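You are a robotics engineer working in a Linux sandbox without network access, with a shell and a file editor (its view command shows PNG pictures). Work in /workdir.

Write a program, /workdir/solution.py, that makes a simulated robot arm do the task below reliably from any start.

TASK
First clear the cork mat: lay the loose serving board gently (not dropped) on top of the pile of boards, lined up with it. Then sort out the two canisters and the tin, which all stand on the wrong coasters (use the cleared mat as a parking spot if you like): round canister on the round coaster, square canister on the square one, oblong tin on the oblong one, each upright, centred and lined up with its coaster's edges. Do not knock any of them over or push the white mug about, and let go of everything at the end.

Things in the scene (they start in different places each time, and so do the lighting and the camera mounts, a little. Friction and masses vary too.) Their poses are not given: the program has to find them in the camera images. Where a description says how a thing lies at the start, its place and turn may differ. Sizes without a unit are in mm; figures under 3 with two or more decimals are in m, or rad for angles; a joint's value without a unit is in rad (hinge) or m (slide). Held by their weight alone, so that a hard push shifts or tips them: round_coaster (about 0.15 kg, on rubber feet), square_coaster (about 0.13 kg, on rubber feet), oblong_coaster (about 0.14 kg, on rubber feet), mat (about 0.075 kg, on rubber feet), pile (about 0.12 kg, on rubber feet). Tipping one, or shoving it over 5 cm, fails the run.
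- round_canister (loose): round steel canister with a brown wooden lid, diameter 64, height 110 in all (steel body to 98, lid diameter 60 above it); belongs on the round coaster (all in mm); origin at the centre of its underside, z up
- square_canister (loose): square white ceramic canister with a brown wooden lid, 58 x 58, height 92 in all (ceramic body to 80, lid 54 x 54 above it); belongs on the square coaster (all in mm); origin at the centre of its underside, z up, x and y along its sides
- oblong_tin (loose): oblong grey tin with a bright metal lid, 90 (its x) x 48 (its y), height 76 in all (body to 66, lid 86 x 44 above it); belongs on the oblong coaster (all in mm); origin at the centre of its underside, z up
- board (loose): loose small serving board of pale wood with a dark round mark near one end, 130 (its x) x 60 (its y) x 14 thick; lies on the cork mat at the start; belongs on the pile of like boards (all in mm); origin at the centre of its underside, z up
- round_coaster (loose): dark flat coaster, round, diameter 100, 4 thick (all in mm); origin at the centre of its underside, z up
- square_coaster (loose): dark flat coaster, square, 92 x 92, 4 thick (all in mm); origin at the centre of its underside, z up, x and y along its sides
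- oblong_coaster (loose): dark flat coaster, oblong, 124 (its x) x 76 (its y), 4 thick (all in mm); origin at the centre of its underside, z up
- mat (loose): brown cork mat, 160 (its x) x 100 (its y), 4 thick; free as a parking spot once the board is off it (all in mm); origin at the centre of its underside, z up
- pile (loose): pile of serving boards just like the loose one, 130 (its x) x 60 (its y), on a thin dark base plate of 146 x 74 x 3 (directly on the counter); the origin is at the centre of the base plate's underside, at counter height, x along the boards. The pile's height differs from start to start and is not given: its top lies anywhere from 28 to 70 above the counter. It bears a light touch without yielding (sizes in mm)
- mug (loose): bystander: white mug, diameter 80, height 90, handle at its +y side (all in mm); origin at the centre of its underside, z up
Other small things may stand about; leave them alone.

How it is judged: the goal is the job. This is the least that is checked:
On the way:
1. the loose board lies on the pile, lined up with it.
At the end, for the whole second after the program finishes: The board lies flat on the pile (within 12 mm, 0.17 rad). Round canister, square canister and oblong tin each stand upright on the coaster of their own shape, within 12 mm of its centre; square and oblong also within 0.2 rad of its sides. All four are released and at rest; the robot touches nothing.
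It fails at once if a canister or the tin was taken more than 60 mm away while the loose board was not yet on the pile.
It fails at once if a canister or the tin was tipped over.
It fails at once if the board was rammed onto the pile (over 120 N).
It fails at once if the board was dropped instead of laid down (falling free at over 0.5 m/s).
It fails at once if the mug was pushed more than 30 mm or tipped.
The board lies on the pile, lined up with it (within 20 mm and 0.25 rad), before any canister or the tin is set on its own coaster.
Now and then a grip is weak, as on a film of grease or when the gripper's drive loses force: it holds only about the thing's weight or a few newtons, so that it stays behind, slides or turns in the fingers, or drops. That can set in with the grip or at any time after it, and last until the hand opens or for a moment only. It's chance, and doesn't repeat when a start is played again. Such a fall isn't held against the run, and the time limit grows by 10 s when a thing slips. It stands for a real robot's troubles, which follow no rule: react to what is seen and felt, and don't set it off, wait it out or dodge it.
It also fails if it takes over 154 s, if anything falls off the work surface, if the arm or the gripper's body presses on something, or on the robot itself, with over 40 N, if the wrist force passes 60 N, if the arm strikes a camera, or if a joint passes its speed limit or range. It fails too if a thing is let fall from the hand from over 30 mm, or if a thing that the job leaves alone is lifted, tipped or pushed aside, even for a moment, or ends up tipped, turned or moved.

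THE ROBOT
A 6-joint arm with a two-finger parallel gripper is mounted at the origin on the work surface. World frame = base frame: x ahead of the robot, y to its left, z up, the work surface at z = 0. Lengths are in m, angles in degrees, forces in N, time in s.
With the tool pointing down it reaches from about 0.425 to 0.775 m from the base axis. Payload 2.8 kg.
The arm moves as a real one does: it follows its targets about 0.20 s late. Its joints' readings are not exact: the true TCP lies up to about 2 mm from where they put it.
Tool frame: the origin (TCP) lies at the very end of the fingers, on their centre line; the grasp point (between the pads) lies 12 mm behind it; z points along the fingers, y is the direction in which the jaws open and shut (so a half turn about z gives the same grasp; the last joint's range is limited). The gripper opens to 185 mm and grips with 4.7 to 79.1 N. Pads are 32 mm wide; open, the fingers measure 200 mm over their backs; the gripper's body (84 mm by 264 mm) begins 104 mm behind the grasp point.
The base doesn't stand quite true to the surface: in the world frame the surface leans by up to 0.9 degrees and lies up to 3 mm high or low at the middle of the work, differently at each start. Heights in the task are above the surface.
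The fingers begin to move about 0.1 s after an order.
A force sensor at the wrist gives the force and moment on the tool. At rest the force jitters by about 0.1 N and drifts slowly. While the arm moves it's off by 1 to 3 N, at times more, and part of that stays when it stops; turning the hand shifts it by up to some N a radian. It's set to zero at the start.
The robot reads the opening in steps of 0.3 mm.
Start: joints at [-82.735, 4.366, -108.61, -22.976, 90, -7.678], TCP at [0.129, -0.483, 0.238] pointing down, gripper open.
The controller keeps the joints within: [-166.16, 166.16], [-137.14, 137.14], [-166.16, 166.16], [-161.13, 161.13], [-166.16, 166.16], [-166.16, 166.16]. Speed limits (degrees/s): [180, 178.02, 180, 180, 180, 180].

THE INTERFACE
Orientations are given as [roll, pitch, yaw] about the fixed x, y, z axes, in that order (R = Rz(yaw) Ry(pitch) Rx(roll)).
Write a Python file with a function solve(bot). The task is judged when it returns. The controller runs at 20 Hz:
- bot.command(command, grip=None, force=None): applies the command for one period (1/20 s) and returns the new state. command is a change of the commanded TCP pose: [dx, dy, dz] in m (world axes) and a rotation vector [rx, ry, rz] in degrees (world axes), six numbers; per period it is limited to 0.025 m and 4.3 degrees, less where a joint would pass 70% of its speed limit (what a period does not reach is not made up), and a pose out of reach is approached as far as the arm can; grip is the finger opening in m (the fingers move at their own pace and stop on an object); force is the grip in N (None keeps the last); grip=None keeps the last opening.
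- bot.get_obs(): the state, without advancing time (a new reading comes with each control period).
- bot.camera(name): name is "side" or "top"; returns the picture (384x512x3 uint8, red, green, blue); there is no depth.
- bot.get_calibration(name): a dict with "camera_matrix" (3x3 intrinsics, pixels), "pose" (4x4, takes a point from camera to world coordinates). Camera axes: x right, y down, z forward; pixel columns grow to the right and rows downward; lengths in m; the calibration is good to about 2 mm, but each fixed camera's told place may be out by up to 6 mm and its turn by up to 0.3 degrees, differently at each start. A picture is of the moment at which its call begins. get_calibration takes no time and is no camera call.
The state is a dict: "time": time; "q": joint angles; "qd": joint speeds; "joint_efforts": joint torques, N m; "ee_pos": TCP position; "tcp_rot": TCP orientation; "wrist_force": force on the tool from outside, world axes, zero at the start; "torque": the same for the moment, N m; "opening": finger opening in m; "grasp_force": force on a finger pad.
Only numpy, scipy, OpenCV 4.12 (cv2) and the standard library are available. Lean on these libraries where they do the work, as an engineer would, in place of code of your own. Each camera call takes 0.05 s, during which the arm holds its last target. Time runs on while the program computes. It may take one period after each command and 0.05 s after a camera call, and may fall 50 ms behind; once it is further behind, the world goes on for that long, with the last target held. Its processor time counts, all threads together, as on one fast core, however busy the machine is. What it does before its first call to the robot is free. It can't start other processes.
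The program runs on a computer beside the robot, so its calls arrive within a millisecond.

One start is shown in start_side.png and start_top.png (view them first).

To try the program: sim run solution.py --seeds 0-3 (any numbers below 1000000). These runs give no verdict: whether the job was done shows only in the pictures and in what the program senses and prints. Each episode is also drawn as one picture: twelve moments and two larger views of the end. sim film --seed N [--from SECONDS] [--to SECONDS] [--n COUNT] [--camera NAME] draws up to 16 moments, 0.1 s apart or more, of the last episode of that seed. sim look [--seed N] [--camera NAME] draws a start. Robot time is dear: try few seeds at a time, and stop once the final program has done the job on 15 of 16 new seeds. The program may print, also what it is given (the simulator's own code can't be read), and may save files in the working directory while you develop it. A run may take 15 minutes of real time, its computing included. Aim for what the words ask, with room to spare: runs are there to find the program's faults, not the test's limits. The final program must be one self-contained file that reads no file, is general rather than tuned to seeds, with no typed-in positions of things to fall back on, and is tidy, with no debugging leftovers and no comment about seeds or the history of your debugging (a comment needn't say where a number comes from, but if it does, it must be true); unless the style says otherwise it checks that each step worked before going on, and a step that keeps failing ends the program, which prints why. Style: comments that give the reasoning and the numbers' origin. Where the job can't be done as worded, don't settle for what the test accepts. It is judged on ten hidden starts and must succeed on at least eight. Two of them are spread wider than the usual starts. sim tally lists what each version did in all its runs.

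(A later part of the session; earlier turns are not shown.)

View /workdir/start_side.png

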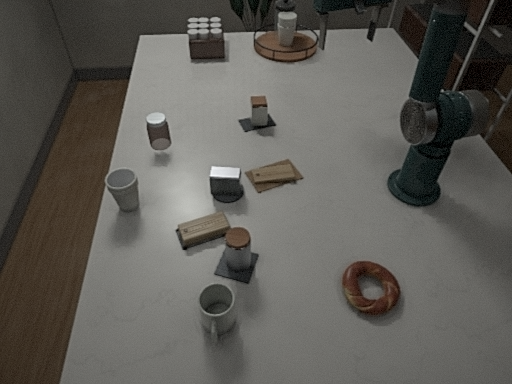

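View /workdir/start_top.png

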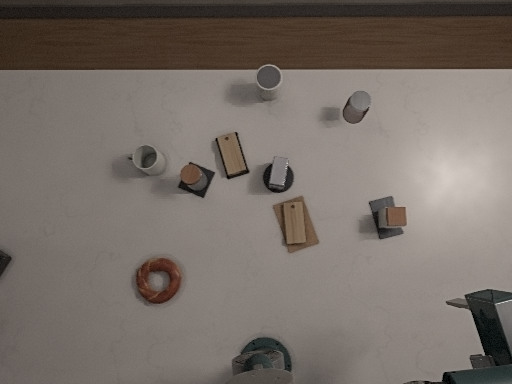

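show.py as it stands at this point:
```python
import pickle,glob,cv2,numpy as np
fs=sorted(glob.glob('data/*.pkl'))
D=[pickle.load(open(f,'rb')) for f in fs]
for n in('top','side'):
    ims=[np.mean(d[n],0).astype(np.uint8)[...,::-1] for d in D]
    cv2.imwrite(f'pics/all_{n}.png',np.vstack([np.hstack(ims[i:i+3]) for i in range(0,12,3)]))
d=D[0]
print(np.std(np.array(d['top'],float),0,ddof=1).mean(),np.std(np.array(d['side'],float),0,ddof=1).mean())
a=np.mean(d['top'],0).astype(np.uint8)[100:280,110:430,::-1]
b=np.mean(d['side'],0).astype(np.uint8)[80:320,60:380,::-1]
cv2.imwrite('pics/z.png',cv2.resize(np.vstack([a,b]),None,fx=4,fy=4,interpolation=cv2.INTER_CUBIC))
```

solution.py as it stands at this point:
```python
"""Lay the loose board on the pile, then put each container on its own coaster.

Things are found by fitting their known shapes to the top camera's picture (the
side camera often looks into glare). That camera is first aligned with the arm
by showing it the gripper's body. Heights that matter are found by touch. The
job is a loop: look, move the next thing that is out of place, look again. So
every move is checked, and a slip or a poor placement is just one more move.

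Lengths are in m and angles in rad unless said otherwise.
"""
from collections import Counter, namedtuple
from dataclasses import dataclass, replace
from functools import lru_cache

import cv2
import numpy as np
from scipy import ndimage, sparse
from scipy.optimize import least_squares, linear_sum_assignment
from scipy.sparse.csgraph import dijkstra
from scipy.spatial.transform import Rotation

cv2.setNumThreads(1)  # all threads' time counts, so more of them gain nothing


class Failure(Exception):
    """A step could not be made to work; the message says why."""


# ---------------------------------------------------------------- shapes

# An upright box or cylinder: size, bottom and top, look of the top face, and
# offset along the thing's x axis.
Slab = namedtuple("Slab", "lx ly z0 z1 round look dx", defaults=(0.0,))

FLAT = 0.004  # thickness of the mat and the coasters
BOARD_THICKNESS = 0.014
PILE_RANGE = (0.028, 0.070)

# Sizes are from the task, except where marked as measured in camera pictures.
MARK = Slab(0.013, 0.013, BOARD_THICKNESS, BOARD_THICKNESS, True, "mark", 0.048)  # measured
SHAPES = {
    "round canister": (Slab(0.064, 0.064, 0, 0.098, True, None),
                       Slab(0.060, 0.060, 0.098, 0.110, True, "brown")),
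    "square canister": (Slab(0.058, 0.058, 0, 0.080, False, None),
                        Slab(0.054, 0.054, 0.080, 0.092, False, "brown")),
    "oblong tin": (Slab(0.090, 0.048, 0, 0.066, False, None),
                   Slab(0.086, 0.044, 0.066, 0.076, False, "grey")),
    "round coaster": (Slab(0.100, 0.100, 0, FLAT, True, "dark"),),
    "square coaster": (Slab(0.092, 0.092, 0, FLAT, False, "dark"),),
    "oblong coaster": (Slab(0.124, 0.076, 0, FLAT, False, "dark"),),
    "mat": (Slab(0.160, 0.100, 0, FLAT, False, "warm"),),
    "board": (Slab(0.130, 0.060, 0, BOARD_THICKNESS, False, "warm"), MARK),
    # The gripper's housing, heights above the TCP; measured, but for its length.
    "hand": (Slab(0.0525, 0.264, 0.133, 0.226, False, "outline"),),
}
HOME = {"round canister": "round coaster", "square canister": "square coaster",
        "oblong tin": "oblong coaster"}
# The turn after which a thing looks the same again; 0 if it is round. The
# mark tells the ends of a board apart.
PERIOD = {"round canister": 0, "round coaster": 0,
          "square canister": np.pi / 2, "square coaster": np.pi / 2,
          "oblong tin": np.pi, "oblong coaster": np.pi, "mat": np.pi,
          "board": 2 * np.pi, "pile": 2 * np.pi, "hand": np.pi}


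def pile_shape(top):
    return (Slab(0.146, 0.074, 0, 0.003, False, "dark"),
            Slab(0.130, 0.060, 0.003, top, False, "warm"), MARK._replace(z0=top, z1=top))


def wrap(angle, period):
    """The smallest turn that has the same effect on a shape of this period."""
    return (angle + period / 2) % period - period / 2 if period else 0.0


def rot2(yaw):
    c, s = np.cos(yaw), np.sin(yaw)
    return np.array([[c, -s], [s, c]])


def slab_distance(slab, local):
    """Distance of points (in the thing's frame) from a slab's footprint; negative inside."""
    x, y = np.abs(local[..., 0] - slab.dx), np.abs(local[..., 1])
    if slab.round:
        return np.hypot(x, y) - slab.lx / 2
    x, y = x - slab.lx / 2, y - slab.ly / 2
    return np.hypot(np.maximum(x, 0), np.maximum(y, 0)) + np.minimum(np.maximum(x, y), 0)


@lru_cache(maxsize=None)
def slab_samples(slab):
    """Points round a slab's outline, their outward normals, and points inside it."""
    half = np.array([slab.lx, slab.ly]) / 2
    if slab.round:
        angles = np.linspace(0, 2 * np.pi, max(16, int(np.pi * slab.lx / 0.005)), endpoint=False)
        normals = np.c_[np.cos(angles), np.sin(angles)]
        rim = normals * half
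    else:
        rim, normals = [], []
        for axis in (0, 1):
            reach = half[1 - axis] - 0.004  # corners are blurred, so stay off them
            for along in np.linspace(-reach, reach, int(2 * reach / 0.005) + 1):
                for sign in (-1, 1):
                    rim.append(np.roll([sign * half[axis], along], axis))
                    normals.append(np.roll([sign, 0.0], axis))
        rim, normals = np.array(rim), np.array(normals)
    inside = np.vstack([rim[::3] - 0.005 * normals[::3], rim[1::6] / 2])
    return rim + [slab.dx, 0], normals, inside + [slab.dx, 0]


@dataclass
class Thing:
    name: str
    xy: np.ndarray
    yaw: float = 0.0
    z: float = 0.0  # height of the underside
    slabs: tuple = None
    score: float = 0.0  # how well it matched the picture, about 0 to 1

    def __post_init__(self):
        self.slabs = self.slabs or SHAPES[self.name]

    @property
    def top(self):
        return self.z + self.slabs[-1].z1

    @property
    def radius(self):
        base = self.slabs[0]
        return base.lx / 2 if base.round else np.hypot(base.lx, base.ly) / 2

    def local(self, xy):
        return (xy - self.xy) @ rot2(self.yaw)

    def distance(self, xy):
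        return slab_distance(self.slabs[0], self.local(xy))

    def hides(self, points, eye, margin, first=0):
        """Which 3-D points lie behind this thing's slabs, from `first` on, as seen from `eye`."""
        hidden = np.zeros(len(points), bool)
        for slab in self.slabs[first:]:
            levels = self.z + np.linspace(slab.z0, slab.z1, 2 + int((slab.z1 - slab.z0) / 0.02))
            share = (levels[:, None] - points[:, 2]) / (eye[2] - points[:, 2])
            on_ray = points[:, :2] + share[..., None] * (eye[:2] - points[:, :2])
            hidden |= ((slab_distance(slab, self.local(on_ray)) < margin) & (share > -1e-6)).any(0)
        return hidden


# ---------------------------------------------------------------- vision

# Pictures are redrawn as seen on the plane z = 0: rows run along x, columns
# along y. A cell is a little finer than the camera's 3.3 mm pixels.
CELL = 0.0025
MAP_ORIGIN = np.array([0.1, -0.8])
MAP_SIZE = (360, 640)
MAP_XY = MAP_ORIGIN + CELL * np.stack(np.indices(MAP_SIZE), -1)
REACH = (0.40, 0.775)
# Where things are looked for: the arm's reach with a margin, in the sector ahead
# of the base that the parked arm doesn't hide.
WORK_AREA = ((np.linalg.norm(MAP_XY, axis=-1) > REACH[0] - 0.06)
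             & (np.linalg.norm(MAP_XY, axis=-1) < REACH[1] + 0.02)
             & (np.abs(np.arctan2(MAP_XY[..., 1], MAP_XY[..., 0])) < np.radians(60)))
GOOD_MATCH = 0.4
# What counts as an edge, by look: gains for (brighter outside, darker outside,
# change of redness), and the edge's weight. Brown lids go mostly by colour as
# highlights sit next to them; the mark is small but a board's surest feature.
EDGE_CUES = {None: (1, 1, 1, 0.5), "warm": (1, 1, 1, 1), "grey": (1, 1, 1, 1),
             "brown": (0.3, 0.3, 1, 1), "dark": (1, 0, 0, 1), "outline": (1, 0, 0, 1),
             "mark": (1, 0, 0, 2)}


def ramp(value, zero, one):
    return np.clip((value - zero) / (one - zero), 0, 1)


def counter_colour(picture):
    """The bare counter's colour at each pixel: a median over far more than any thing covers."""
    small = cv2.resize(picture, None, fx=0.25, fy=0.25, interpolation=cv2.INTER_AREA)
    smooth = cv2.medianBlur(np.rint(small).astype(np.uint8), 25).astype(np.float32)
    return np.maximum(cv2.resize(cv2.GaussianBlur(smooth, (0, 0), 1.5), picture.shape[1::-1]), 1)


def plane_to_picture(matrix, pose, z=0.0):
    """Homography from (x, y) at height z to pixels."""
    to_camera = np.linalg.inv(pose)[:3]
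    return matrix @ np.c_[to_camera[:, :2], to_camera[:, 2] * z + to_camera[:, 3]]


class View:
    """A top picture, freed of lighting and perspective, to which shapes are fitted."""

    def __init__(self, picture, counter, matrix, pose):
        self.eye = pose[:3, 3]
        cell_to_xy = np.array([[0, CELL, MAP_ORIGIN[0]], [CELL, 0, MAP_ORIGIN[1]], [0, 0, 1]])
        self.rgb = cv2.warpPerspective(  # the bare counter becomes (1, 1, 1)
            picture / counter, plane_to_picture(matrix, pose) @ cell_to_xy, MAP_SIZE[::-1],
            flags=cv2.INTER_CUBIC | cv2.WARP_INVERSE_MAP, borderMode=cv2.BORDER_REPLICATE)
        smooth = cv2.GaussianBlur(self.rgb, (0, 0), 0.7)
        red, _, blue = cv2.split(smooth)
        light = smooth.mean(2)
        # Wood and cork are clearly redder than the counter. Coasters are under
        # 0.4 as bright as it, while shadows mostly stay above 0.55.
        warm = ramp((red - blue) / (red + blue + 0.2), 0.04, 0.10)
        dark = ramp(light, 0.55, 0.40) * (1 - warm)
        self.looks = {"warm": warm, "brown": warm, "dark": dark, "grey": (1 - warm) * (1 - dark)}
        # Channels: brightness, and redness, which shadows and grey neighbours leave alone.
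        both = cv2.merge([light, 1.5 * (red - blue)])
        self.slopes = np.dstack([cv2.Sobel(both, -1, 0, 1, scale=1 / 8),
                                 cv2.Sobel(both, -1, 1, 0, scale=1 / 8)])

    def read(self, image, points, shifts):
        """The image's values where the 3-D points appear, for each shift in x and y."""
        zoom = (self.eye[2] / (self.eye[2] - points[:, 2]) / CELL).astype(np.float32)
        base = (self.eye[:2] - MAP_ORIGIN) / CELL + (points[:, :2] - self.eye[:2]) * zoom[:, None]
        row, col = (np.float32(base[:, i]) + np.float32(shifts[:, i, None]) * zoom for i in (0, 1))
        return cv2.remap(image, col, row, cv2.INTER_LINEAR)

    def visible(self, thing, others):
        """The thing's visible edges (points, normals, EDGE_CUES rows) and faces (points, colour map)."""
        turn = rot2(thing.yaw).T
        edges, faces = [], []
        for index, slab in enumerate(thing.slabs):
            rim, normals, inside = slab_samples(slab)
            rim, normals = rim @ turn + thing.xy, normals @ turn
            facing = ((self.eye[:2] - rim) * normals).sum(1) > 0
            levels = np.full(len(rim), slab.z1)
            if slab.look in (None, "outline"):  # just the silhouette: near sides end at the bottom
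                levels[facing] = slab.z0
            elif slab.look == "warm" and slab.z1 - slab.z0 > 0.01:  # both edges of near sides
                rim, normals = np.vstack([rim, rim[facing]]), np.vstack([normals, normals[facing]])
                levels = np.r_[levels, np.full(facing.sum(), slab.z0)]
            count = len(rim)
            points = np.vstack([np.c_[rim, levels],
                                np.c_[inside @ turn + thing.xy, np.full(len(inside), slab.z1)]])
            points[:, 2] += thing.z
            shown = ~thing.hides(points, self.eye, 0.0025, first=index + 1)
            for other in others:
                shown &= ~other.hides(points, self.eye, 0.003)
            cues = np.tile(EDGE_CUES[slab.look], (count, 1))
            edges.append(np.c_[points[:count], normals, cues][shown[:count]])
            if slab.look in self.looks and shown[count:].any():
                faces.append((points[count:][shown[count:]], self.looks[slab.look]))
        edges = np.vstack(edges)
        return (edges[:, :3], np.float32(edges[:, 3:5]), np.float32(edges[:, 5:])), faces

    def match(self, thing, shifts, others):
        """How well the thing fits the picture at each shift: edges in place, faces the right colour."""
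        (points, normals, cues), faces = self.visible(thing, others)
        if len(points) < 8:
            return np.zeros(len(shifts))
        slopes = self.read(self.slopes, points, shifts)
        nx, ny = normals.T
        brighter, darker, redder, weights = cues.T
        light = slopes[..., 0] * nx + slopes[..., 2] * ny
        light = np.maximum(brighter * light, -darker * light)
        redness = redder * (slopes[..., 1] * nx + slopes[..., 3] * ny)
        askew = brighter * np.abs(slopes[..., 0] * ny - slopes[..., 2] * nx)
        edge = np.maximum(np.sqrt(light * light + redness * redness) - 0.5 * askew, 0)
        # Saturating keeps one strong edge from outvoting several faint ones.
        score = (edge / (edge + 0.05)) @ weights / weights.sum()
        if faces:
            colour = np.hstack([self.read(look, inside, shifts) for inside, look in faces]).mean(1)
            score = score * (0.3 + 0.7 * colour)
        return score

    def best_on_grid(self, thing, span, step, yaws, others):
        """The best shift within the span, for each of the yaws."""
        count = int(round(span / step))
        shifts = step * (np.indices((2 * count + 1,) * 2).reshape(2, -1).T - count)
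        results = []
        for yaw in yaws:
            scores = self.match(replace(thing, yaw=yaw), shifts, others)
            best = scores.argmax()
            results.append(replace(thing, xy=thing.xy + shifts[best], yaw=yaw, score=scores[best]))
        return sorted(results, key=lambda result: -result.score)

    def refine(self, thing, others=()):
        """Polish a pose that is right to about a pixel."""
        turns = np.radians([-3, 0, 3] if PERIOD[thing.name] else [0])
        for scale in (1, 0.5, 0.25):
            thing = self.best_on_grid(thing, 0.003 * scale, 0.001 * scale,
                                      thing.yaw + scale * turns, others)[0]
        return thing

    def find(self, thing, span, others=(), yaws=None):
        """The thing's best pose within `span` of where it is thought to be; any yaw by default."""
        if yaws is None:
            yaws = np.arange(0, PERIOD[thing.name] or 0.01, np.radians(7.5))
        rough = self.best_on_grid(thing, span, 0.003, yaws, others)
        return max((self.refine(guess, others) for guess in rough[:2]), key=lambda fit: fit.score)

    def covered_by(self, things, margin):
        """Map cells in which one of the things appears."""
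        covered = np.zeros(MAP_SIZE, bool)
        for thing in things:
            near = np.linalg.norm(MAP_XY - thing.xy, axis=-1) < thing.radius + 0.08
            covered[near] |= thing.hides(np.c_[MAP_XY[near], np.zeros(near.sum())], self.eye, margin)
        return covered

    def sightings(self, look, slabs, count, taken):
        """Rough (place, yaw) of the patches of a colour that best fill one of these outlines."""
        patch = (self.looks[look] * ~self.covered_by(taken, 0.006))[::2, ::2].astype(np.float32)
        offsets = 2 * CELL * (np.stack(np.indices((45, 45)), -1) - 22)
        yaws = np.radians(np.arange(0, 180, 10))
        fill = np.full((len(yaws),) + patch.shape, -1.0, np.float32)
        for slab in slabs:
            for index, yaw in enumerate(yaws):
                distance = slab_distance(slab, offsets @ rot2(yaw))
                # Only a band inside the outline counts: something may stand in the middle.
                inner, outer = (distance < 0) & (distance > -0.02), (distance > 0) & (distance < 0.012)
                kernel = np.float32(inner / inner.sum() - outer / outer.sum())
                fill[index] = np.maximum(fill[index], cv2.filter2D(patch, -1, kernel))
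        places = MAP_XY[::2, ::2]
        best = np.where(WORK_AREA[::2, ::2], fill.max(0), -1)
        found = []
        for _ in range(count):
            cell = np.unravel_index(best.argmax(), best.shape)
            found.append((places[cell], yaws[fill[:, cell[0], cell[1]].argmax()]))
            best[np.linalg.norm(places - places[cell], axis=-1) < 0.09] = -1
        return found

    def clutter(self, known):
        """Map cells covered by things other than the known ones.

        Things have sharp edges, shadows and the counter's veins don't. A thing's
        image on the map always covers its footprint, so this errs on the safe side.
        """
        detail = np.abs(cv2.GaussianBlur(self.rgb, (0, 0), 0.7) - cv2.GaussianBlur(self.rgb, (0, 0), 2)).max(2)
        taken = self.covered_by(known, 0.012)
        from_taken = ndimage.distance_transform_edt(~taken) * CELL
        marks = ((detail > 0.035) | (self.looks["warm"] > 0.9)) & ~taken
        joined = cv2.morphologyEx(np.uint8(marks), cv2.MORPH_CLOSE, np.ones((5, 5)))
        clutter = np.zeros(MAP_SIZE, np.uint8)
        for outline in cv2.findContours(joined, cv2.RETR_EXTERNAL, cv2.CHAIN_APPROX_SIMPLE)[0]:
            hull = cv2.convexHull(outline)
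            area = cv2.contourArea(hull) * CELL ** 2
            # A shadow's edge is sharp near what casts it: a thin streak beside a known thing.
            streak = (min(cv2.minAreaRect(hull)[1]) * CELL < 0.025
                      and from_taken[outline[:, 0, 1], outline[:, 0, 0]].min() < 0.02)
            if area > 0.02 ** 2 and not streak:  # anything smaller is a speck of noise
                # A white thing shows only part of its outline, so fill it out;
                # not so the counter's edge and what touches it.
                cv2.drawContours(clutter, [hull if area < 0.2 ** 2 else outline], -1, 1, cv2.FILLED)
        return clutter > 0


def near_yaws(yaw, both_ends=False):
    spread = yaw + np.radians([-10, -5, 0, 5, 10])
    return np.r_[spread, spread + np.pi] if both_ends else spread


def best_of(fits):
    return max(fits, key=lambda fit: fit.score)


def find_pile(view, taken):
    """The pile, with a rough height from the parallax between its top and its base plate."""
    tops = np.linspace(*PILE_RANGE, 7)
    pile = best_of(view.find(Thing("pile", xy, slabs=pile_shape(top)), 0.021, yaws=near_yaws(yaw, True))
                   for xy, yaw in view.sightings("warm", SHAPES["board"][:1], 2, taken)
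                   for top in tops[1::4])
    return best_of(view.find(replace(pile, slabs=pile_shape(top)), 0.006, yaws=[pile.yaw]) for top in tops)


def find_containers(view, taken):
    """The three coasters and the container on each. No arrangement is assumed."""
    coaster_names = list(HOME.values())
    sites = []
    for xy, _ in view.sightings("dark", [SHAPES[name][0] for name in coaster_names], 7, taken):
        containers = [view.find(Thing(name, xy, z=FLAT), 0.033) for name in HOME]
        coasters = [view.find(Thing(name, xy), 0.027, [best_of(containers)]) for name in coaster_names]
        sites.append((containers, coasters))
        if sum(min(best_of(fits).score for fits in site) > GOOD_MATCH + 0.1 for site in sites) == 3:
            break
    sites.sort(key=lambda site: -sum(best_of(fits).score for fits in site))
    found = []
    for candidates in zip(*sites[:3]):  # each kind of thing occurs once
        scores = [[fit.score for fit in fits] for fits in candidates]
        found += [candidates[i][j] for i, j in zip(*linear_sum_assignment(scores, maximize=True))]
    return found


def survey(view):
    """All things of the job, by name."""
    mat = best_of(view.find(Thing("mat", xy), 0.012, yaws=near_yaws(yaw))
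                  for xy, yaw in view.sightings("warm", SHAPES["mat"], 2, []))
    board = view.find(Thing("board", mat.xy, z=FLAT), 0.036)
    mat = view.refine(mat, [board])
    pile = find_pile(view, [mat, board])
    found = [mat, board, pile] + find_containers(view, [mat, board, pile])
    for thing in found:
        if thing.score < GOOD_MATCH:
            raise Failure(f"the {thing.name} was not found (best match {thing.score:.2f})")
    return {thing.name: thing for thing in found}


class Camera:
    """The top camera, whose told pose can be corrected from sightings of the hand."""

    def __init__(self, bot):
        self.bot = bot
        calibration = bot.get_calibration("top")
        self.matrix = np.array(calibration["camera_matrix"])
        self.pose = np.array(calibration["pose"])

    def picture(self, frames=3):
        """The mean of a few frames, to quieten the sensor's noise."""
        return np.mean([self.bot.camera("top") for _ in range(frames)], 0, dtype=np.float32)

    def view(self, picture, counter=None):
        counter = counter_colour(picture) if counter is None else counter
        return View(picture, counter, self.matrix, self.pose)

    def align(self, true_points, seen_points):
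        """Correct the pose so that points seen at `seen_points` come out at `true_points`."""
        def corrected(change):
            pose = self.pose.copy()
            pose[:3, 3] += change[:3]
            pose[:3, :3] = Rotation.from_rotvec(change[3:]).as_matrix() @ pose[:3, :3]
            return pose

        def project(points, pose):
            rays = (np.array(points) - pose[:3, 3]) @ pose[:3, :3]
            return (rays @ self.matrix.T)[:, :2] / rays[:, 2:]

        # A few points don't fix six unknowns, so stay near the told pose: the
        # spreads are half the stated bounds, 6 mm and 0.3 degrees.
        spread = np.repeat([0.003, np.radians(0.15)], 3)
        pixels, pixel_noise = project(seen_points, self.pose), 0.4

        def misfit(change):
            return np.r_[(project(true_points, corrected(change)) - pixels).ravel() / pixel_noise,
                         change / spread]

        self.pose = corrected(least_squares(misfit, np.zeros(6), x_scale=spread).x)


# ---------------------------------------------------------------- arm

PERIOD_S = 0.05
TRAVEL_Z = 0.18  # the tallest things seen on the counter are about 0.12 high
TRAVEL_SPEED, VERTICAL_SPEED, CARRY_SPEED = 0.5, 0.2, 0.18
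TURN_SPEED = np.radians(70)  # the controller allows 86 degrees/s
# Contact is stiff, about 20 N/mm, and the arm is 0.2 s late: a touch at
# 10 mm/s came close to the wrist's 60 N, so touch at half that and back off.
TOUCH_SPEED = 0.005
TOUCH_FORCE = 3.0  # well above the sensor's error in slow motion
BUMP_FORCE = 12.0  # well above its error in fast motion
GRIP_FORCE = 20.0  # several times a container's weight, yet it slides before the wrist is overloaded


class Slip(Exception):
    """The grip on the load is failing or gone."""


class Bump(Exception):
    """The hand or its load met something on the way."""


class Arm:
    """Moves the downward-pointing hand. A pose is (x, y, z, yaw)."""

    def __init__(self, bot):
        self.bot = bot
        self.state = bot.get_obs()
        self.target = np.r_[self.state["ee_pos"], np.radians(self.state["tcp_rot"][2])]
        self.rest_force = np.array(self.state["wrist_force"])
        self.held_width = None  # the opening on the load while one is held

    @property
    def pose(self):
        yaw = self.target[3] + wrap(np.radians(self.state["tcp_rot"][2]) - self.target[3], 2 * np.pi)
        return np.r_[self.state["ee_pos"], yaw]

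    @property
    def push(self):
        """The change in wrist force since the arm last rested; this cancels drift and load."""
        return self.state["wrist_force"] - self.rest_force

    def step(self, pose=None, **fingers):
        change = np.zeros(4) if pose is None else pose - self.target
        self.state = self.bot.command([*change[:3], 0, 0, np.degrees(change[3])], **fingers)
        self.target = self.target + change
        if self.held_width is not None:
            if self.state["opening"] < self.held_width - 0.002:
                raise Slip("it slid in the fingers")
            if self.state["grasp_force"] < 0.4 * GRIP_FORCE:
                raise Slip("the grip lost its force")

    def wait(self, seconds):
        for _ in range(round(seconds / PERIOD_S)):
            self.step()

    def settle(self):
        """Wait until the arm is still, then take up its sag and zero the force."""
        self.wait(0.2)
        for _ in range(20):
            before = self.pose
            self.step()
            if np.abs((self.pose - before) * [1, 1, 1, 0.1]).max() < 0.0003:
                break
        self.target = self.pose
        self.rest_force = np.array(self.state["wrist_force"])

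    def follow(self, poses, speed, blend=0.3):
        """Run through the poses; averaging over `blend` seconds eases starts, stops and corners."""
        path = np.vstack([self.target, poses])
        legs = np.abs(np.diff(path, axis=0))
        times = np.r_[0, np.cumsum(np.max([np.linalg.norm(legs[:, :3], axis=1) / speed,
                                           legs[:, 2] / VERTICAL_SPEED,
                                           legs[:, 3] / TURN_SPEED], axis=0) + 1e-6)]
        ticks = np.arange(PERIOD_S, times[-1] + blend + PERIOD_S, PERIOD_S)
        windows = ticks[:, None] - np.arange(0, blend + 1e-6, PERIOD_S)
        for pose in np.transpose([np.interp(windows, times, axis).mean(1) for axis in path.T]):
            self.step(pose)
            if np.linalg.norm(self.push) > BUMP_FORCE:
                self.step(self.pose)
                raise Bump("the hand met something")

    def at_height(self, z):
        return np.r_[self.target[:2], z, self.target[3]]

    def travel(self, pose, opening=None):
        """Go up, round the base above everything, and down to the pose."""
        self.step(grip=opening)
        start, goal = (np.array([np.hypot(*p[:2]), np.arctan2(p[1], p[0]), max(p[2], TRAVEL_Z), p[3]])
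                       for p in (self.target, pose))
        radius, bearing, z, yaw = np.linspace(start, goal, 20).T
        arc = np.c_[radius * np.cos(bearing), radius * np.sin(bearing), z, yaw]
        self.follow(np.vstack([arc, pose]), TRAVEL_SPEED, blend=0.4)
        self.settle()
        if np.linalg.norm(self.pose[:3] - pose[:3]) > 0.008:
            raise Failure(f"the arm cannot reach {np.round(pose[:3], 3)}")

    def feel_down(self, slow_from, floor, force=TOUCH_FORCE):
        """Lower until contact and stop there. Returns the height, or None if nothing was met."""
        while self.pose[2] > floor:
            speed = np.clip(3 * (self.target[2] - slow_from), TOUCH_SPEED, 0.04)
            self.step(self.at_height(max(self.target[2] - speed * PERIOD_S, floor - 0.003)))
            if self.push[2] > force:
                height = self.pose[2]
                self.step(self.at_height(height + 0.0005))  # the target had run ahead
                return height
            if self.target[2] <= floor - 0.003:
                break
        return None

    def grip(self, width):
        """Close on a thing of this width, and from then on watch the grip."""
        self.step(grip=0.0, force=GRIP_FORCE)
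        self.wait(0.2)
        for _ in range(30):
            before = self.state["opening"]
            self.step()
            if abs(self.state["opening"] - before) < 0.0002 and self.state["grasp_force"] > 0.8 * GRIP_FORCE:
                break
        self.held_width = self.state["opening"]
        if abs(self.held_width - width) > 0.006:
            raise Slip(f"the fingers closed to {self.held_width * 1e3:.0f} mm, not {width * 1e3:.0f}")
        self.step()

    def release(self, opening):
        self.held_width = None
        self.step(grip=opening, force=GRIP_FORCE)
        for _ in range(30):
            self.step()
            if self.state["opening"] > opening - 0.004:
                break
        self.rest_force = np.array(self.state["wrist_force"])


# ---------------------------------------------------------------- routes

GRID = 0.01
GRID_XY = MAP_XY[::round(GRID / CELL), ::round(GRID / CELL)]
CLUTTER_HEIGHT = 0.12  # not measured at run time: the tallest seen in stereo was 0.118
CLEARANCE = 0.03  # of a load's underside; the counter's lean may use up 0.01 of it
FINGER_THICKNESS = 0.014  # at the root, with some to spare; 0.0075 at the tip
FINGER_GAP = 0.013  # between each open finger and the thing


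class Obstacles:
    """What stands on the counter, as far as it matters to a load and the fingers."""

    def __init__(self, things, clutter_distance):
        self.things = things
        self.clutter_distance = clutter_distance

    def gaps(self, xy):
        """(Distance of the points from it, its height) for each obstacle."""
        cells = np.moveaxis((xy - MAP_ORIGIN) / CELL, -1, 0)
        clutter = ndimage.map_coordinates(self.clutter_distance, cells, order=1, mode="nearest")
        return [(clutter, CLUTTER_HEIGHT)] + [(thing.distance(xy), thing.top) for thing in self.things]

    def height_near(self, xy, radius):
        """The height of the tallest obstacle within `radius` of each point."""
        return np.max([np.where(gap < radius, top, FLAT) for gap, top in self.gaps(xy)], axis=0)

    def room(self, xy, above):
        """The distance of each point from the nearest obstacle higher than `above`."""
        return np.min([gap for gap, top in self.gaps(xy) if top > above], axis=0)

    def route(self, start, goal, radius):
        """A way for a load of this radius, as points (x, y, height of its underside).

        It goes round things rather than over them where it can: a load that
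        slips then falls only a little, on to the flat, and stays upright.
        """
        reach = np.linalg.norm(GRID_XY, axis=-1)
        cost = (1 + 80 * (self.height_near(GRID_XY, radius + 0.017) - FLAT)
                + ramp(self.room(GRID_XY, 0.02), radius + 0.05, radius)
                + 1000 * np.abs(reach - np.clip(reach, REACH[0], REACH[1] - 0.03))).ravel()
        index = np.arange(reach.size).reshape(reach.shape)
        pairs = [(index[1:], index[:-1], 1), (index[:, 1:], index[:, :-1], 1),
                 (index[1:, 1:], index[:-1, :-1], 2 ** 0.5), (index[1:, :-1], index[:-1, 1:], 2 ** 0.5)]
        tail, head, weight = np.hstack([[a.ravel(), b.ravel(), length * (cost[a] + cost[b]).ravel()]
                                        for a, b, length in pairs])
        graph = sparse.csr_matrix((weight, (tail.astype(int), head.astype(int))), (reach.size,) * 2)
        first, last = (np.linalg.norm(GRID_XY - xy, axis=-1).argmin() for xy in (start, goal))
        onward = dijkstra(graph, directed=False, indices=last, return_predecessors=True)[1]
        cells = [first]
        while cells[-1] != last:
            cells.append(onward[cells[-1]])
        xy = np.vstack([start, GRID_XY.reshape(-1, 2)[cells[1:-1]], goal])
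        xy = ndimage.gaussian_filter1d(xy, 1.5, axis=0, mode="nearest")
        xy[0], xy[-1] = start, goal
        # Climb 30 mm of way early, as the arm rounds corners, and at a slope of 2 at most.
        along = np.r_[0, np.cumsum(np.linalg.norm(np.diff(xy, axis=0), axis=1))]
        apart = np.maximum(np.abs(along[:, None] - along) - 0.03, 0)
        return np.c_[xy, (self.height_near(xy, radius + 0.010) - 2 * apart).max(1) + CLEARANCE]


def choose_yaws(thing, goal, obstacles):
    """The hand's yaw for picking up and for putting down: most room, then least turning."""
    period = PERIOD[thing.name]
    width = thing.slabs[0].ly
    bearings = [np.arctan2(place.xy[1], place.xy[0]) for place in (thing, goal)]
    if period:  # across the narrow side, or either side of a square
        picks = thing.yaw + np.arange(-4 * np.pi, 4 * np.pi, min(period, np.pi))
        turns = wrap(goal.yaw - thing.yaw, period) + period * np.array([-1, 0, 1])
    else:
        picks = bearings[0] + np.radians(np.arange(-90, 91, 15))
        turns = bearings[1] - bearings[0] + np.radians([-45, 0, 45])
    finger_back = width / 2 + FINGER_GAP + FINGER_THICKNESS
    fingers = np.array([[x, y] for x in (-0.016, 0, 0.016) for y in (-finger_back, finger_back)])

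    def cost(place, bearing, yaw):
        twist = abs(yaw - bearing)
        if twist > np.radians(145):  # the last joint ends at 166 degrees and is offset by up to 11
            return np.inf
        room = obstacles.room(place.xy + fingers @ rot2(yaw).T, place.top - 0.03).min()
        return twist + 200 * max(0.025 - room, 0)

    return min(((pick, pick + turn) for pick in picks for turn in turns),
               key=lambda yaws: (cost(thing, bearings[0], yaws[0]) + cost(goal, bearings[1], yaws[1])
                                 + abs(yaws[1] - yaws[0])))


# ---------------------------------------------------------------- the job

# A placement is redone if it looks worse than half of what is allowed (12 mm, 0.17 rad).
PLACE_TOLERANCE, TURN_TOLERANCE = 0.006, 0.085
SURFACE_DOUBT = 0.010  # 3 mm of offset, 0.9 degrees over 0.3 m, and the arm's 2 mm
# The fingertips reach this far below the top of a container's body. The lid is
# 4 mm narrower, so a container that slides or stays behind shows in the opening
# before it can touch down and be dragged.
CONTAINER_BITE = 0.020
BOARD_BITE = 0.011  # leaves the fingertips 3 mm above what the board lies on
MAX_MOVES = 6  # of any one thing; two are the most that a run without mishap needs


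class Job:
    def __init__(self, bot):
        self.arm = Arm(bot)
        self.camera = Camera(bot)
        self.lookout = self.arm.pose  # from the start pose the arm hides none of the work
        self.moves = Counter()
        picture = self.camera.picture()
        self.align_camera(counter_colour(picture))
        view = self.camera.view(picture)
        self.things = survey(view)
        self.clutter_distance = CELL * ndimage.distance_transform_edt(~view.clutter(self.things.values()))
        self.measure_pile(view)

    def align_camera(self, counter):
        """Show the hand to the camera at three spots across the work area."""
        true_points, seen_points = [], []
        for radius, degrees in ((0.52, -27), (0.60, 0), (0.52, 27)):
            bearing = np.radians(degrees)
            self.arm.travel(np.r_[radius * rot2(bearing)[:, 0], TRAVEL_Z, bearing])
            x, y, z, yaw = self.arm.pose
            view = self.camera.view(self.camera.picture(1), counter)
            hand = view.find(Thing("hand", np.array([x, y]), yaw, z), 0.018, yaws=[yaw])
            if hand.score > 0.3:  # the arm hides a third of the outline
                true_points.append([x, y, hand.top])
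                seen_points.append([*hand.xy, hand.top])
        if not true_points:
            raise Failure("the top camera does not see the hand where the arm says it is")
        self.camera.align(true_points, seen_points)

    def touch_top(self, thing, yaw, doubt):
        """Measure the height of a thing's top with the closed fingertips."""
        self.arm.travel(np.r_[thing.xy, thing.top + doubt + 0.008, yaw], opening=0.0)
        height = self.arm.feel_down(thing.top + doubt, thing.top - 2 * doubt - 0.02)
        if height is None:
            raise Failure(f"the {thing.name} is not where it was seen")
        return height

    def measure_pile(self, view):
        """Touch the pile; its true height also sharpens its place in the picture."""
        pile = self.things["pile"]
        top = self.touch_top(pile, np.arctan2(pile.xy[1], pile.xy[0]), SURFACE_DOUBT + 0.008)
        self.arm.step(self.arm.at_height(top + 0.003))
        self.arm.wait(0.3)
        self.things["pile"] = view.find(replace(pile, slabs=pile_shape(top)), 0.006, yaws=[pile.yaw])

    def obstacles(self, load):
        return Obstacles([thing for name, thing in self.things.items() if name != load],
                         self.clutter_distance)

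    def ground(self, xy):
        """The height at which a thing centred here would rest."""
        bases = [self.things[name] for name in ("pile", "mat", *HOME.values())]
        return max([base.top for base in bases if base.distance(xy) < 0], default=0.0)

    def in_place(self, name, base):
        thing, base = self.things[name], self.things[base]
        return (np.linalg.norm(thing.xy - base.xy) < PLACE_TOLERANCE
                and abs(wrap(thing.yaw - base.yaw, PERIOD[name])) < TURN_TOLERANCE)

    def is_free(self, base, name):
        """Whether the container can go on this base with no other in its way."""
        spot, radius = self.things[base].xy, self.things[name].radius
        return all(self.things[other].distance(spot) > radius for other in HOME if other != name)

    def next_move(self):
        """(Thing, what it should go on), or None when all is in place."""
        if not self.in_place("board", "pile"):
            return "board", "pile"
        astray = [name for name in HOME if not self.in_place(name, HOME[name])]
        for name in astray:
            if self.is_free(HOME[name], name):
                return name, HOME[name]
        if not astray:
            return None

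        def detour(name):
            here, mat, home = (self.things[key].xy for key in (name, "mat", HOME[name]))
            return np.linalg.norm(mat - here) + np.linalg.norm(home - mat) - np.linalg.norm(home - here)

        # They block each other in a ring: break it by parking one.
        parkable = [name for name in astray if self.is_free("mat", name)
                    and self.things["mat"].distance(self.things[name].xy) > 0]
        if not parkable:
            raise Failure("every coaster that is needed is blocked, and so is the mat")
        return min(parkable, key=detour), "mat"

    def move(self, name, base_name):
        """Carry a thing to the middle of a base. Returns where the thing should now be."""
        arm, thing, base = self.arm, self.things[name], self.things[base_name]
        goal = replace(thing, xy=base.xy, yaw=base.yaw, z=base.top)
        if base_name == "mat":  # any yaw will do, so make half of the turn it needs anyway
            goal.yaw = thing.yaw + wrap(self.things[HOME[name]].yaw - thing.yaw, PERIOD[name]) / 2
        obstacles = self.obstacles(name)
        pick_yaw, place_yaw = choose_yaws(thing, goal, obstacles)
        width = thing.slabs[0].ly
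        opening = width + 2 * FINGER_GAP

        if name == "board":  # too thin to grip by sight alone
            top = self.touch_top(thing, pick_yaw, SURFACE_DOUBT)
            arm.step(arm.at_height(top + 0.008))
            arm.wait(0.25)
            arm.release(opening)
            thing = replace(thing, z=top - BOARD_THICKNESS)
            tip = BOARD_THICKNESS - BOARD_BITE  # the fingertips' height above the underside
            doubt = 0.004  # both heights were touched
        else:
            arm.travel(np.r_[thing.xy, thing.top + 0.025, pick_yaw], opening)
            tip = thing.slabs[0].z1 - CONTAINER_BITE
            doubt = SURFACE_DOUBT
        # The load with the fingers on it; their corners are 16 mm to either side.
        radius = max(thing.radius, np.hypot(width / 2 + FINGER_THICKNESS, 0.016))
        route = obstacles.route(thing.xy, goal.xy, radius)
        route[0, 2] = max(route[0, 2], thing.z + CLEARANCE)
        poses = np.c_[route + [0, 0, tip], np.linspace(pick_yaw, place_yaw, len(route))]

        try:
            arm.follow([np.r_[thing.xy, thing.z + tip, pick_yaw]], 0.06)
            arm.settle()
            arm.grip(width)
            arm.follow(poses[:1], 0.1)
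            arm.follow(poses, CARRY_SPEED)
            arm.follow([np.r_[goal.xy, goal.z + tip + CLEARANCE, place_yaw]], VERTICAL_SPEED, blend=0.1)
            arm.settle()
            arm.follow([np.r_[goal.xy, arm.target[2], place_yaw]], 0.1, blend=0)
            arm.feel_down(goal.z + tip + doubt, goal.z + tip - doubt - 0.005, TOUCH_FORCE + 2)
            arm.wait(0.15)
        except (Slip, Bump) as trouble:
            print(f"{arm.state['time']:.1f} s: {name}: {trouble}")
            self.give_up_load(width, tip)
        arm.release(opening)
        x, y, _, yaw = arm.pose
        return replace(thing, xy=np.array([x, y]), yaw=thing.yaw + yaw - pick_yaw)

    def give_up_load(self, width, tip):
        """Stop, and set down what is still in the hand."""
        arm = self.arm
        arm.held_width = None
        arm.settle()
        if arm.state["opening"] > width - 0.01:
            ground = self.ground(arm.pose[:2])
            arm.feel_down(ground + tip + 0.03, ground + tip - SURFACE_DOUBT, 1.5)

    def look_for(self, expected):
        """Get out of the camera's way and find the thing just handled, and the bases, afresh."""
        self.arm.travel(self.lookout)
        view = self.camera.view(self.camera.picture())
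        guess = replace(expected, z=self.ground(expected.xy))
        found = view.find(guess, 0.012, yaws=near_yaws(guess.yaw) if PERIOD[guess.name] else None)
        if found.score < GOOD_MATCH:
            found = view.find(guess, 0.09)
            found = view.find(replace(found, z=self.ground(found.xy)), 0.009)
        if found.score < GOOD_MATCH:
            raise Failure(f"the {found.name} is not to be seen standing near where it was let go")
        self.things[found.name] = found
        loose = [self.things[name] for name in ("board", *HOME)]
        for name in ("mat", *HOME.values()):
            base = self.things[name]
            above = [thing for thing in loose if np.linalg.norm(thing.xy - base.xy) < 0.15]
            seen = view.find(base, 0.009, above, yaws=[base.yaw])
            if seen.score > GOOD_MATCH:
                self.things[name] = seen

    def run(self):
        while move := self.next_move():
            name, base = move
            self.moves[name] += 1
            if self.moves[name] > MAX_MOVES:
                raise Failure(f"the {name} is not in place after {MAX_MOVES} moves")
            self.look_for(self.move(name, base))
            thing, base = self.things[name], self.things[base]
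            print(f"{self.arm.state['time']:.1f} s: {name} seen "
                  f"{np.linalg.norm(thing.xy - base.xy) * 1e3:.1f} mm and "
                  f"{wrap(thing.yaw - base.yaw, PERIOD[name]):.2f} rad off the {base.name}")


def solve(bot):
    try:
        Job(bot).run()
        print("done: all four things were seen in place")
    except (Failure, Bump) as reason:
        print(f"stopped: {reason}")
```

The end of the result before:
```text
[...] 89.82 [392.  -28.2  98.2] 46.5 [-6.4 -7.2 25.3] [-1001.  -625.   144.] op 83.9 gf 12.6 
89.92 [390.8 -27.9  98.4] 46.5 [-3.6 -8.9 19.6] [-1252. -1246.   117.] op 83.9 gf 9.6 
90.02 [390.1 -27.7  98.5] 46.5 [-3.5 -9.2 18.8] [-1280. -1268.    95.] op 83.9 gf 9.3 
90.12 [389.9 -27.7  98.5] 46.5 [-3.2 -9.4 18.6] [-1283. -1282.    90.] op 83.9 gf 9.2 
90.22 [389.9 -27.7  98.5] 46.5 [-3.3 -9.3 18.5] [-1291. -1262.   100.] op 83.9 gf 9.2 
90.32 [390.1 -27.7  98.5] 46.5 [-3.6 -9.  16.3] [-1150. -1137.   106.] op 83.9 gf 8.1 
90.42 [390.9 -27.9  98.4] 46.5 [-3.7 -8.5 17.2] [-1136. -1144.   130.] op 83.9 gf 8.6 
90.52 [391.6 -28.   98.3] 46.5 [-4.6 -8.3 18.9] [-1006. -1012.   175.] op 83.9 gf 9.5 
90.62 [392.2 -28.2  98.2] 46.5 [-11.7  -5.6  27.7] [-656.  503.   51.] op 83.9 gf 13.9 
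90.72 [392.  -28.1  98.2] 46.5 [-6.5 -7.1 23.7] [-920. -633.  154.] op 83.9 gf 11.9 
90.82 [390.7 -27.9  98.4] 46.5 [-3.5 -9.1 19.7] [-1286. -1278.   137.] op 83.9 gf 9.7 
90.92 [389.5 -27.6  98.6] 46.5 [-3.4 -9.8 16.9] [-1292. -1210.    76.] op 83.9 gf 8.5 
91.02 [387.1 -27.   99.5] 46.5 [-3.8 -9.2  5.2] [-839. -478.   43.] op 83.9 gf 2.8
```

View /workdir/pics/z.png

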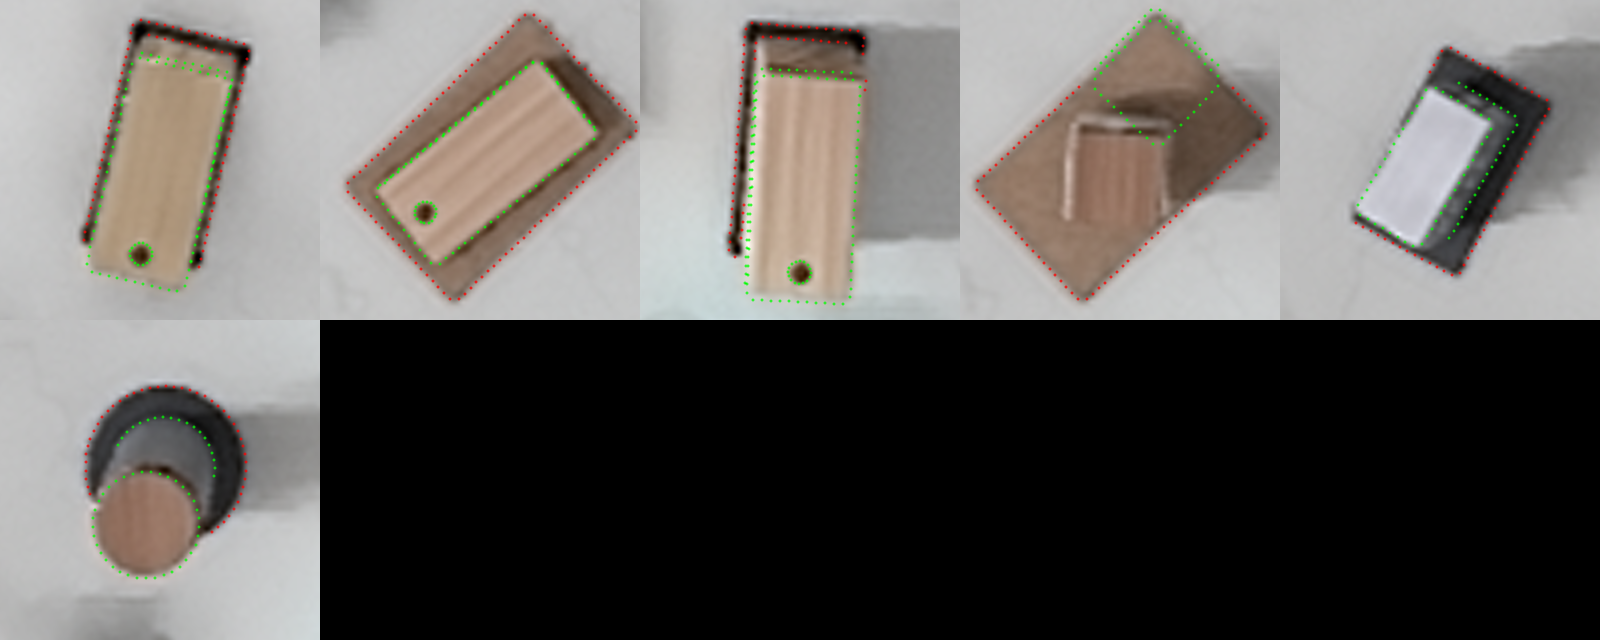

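```bash
cd /workdir; cat > ed.py <<'E'
s=open('solution.py').read()
def R(a,b):
    global s
    assert s.count(a)==1,a
    s=s.replace(a,b)
def between(a,b,new):
    global s
    i=s.index(a);j=s.index(b,i);s=s[:i]+new+s[j:]
R('from collections import Counter, namedtuple\n','from collections import Counter, namedtuple\nfrom copy import copy\n')
R('''    def read(self, image''','''    def changes_since(self, earlier):
        """This view without the edges that the earlier one had too."""
        change = np.linalg.norm(self.slopes - earlier.slopes, axis=-1, keepdims=True)
        view = copy(self)
        view.slopes = self.slopes * (change > 0.5 * np.linalg.norm(self.slopes, axis=-1, keepdims=True))
        return view

    def read(self, image''')
R('GRIP_FORCE = 20.0  # several times a container\'s weight, yet it slides before the wrist is overloaded','GRIP_FORCE = 25.0  # five times a container\'s weight')
R('''                self.step(self.pose)
                raise Bump''','''                self.step(self.pose + [0, 0, 0.003, 0])  # take back the target's lead
                raise Bump''')
between('    def feel_down(','    def grip(','''    def feel_down(self, slow_from, floor, force=TOUCH_FORCE, slow=TOUCH_SPEED):
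        """Lower until contact and stop there. Returns the height, or None if nothing was met."""
        while self.target[2] > floor:
            speed = np.clip(3 * (self.target[2] - slow_from), slow, 0.05)
            self.step(self.at_height(self.target[2] - speed * PERIOD_S))
            if self.push[2] > force:
                height = self.pose[2]
                self.step(self.at_height(height + 0.0005))  # the target had run ahead
                return height
        return None

''')
R('''CLEARANCE = 0.03  # of a load's underside; the counter's lean may use up 0.01 of it
''','')
R('as points (x, y, height of its underside).','as points (x, y, height to be cleared).')
R('.max(1) + CLEARANCE]','.max(1)]')
between('# The fingertips reach this far','MAX_MOVES =','''# The fingertips reach this far below the top of a container's body. The lid is
# 4 mm narrower, so a container that slides or stays behind shows in the opening.
CONTAINER_BITE = 0.016
# Carried this high, it is out of the fingers (bite, lid and doubt: 38 mm) before
# it can land, so a moving hand cannot drag it over.
CONTAINER_CLEARANCE = 0.040
BOARD_BITE = 0.011  # leaves the fingertips 3 mm above what the board lies on
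BOARD_CLEARANCE = 0.022
''')
R('''        view = self.camera.view(picture)
        self.things = survey(view)
        self.clutter_distance = CELL * ndimage.distance_transform_edt(~view.clutter(self.things.values()))
        self.measure_pile(view)
''','''        self.view = self.camera.view(picture)
        self.things = survey(self.view)
        clutter = self.view.clutter(self.things.values())
        self.clutter_distance = CELL * ndimage.distance_transform_edt(~clutter)
        self.measure_pile()
''')
between('        if height is None:\n            raise Failure(f"the {thing.name} is not where','    def obstacles(','''        if height is None:
            raise Failure(f"the {thing.name} is not where it was seen")
        self.arm.step(self.arm.at_height(height + 0.008))
        self.arm.wait(0.25)
        return height

    def measure_pile(self):
        """Touch the pile; its true height also sharpens its place in the picture."""
        pile = self.things["pile"]
        # Parallax gives the height only to about 10 mm.
        top = self.touch_top(pile, np.arctan2(pile.xy[1], pile.xy[0]), SURFACE_DOUBT + 0.008)
        self.things["pile"] = self.view.find(replace(pile, slabs=pile_shape(top)), 0.006, yaws=[pile.yaw])

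''')
between('\n        def detour(name):','    def move(','''        # They block each other in a ring. Park the tin if that helps: it is the
        # lowest, and its lid stands out against the cork, which brown ones don't.
        for name in sorted(astray, key=lambda name: name != "oblong tin"):
            in_the_way = any(self.things[name].distance(self.things[HOME[other]].xy)
                             <= self.things[other].radius for other in astray if other != name)
            if in_the_way and self.is_free("mat", name):
                return name, "mat"
        raise Failure("every coaster that is needed is blocked, and so is the mat")

''')
between('        if name == "board":  # too thin','    def run(self)','''        if name == "board":  # too thin to grip by sight alone
            thing = replace(thing, z=self.touch_top(thing, pick_yaw, SURFACE_DOUBT) - BOARD_THICKNESS)
            arm.release(opening)
            # `tip` is the fingertips' height above the underside.
            tip, clearance = BOARD_THICKNESS - BOARD_BITE, BOARD_CLEARANCE
            doubt = 0.004  # both its height and the pile's were touched
        else:
            arm.travel(np.r_[thing.xy, thing.top + 0.018, pick_yaw], opening)
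            tip, clearance = thing.slabs[0].z1 - CONTAINER_BITE, CONTAINER_CLEARANCE
            doubt = SURFACE_DOUBT
        # The load with the fingers on it; their corners are 16 mm to either side.
        radius = max(thing.radius, np.hypot(width / 2 + FINGER_THICKNESS, 0.016))
        route = obstacles.route(thing.xy, goal.xy, radius)
        route[0, 2] = max(route[0, 2], thing.z)
        poses = np.c_[route + [0, 0, tip + clearance], np.linspace(pick_yaw, place_yaw, len(route))]

        try:
            arm.follow([np.r_[thing.xy, thing.z + tip, pick_yaw]], 0.045)
            arm.settle()
            arm.grip(width)
            arm.follow(poses[:1], 0.08)
            arm.follow(np.vstack([poses, np.r_[goal.xy, goal.z + tip + clearance, place_yaw]]), CARRY_SPEED)
            arm.settle()
            arm.step(np.r_[goal.xy, arm.target[2], place_yaw])
            if arm.feel_down(goal.z + tip + doubt, goal.z + tip - doubt - 0.008) is None:
                print(f"{arm.state['time']:.1f} s: {name}: no touchdown felt at the {base_name}")
            arm.wait(0.15)
            left_at = arm.pose
        except (Slip, Bump) as trouble:
            print(f"{arm.state['time']:.1f} s: {name}: {trouble}")
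            level = obstacles.height_near(route[:, :2], radius) <= FLAT
            level[[0, -1]] = True
            left_at = self.give_up_load(poses, level, width, tip)
        arm.release(opening)
        return replace(thing, xy=left_at[:2], yaw=thing.yaw + left_at[3] - pick_yaw)

    def give_up_load(self, poses, level, width, tip):
        """Stop, and set down what is still in the hand at the nearest level spot of the route.

        Returns the hand's pose when it last had the load.
        """
        arm = self.arm
        arm.held_width = None
        noticed_at = arm.pose

        def holding():  # by the body or by the narrower lid
            return abs(arm.state["opening"] - width) < 0.008

        arm.settle()
        if not holding():
            return noticed_at
        here = np.linalg.norm(poses[:, :2] - arm.pose[:2], axis=1).argmin()
        spot = min(np.flatnonzero(level), key=lambda index: abs(index - here))
        if spot != here:
            for pose in poses[np.linspace(here, spot, 1 + abs(spot - here), dtype=int)]:
                arm.follow([pose], CARRY_SPEED / 2, blend=0)
                if not holding():
                    return arm.pose
            arm.settle()
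        ground = self.ground(arm.pose[:2], self.things["pile"].xy if tip > 0.02 else None)
        # It may hang lower by up to the bite and the lid. Contact, like a fall,
        # takes its weight off the wrist, and a weak grip gives little more force.
        arm.feel_down(ground + tip + 0.025, ground + tip - SURFACE_DOUBT, force=1.5, slow=2 * TOUCH_SPEED)
        return arm.pose

    def find_again(self, view, expected):
        """The thing where the hand left it or, failing that, where it may have fallen."""
        guess = replace(expected, z=self.ground(expected.xy))
        if guess.name in HOME and self.things["mat"].distance(guess.xy) < guess.radius:
            guess.slabs = tuple(slab._replace(look="warm") if slab.look == "brown" else slab
                                for slab in guess.slabs)  # on cork, colour alone shows no lid
        found = view.find(guess, 0.012, yaws=near_yaws(guess.yaw) if PERIOD[guess.name] else None)
        if found.score < SURE_MATCH:
            # Old edges, such as the mat's corners, would make false matches.
            fallen = view.changes_since(self.view).find(guess, 0.09)
            fallen = view.find(replace(fallen, z=self.ground(fallen.xy)), 0.009)
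            found = best_of([found, fallen])
        if found.score < GOOD_MATCH:
            raise Failure(f"the {found.name} is not to be seen standing near where it was let go")
        return replace(found, slabs=None)

    def look_for(self, expected):
        """Get out of the camera's way and find the thing just handled, and the bases, afresh."""
        self.arm.travel(self.lookout)
        view = self.camera.view(self.camera.picture())
        self.things[expected.name] = self.find_again(view, expected)
        self.view = view
        loose = [self.things[name] for name in ("board", *HOME)]
        for name in ("mat", *HOME.values()):
            base = self.things[name]
            above = [thing for thing in loose if np.linalg.norm(thing.xy - base.xy) < 0.15]
            seen = view.find(base, 0.009, above, yaws=[base.yaw])
            if seen.score > GOOD_MATCH:
                self.things[name] = seen

''')
R('self.ground(arm.pose[:2], self.things["pile"].xy if tip > 0.02 else None)','self.ground(arm.pose[:2])')
R('GOOD_MATCH = 0.4\n','GOOD_MATCH, SURE_MATCH = 0.4, 0.55  # true fits mostly score 0.5 to 0.8\n')
open('solution.py','w').write(s)
E
python3 ed.py; cat > t3.py <<'E'
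import sys,pickle,numpy as np,cv2,solution as S,looks,vis
from dataclasses import replace
ims=[]
for fn,name,k in (('logs/18987355200.pkl','square canister',1),('logs/18896748467.pkl','round canister',0)):
    ev=list(looks.events(fn));d=pickle.load(open(fn,'rb'))
    J=S.Job.__new__(S.Job);J.things=ev[k][2];J.view=ev[k][3]
    if k: v=ev[2][3];exp=ev[2][4]
    else:
        I=np.mean([p for _,_,p in d['pics'][-3:]],0,dtype=np.float32);v=S.View(I,S.counter_colour(I),d['cal']['camera_matrix'],d['ev'][0][3]);exp=replace(J.things[name],xy=J.things['mat'].xy)
    for off in ([0,0],[.03,0],[0,-.05],[-.04,.04]):
        try: f=J.find_again(v,replace(exp,xy=exp.xy+off));print(name,f.score,(f.xy-exp.xy)*1e3,f.yaw-exp.yaw)
        except S.Failure as e: print(e);f=exp
        ims.append(vis.crop(S,v,vis.draw(S,v,[f],Z=4),exp,4))
cv2.imwrite('pics/z.png',np.vstack([np.hstack(ims[:4]),np.hstack(ims[4:])]))
E
python3 t3.py
```

View /workdir/pics/z.png

```text
square canister 0.51579714 [5.25 1.5 ] 0.02617993877991509
square canister 0.51568425 [5.25 1.5 ] 0.03192946081397596
square canister 0.51568425 [5.25 1.5 ] 0.03192946081397596
square canister 0.51568425 [5.25 1.5 ] 0.03192946081397596
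the round canister is not to be seen standing near where it was let go
the round canister is not to be seen standing near where it was let go
the round canister is not to be seen standing near where it was let go
the round canister is not to be seen standing near where it was let go
```

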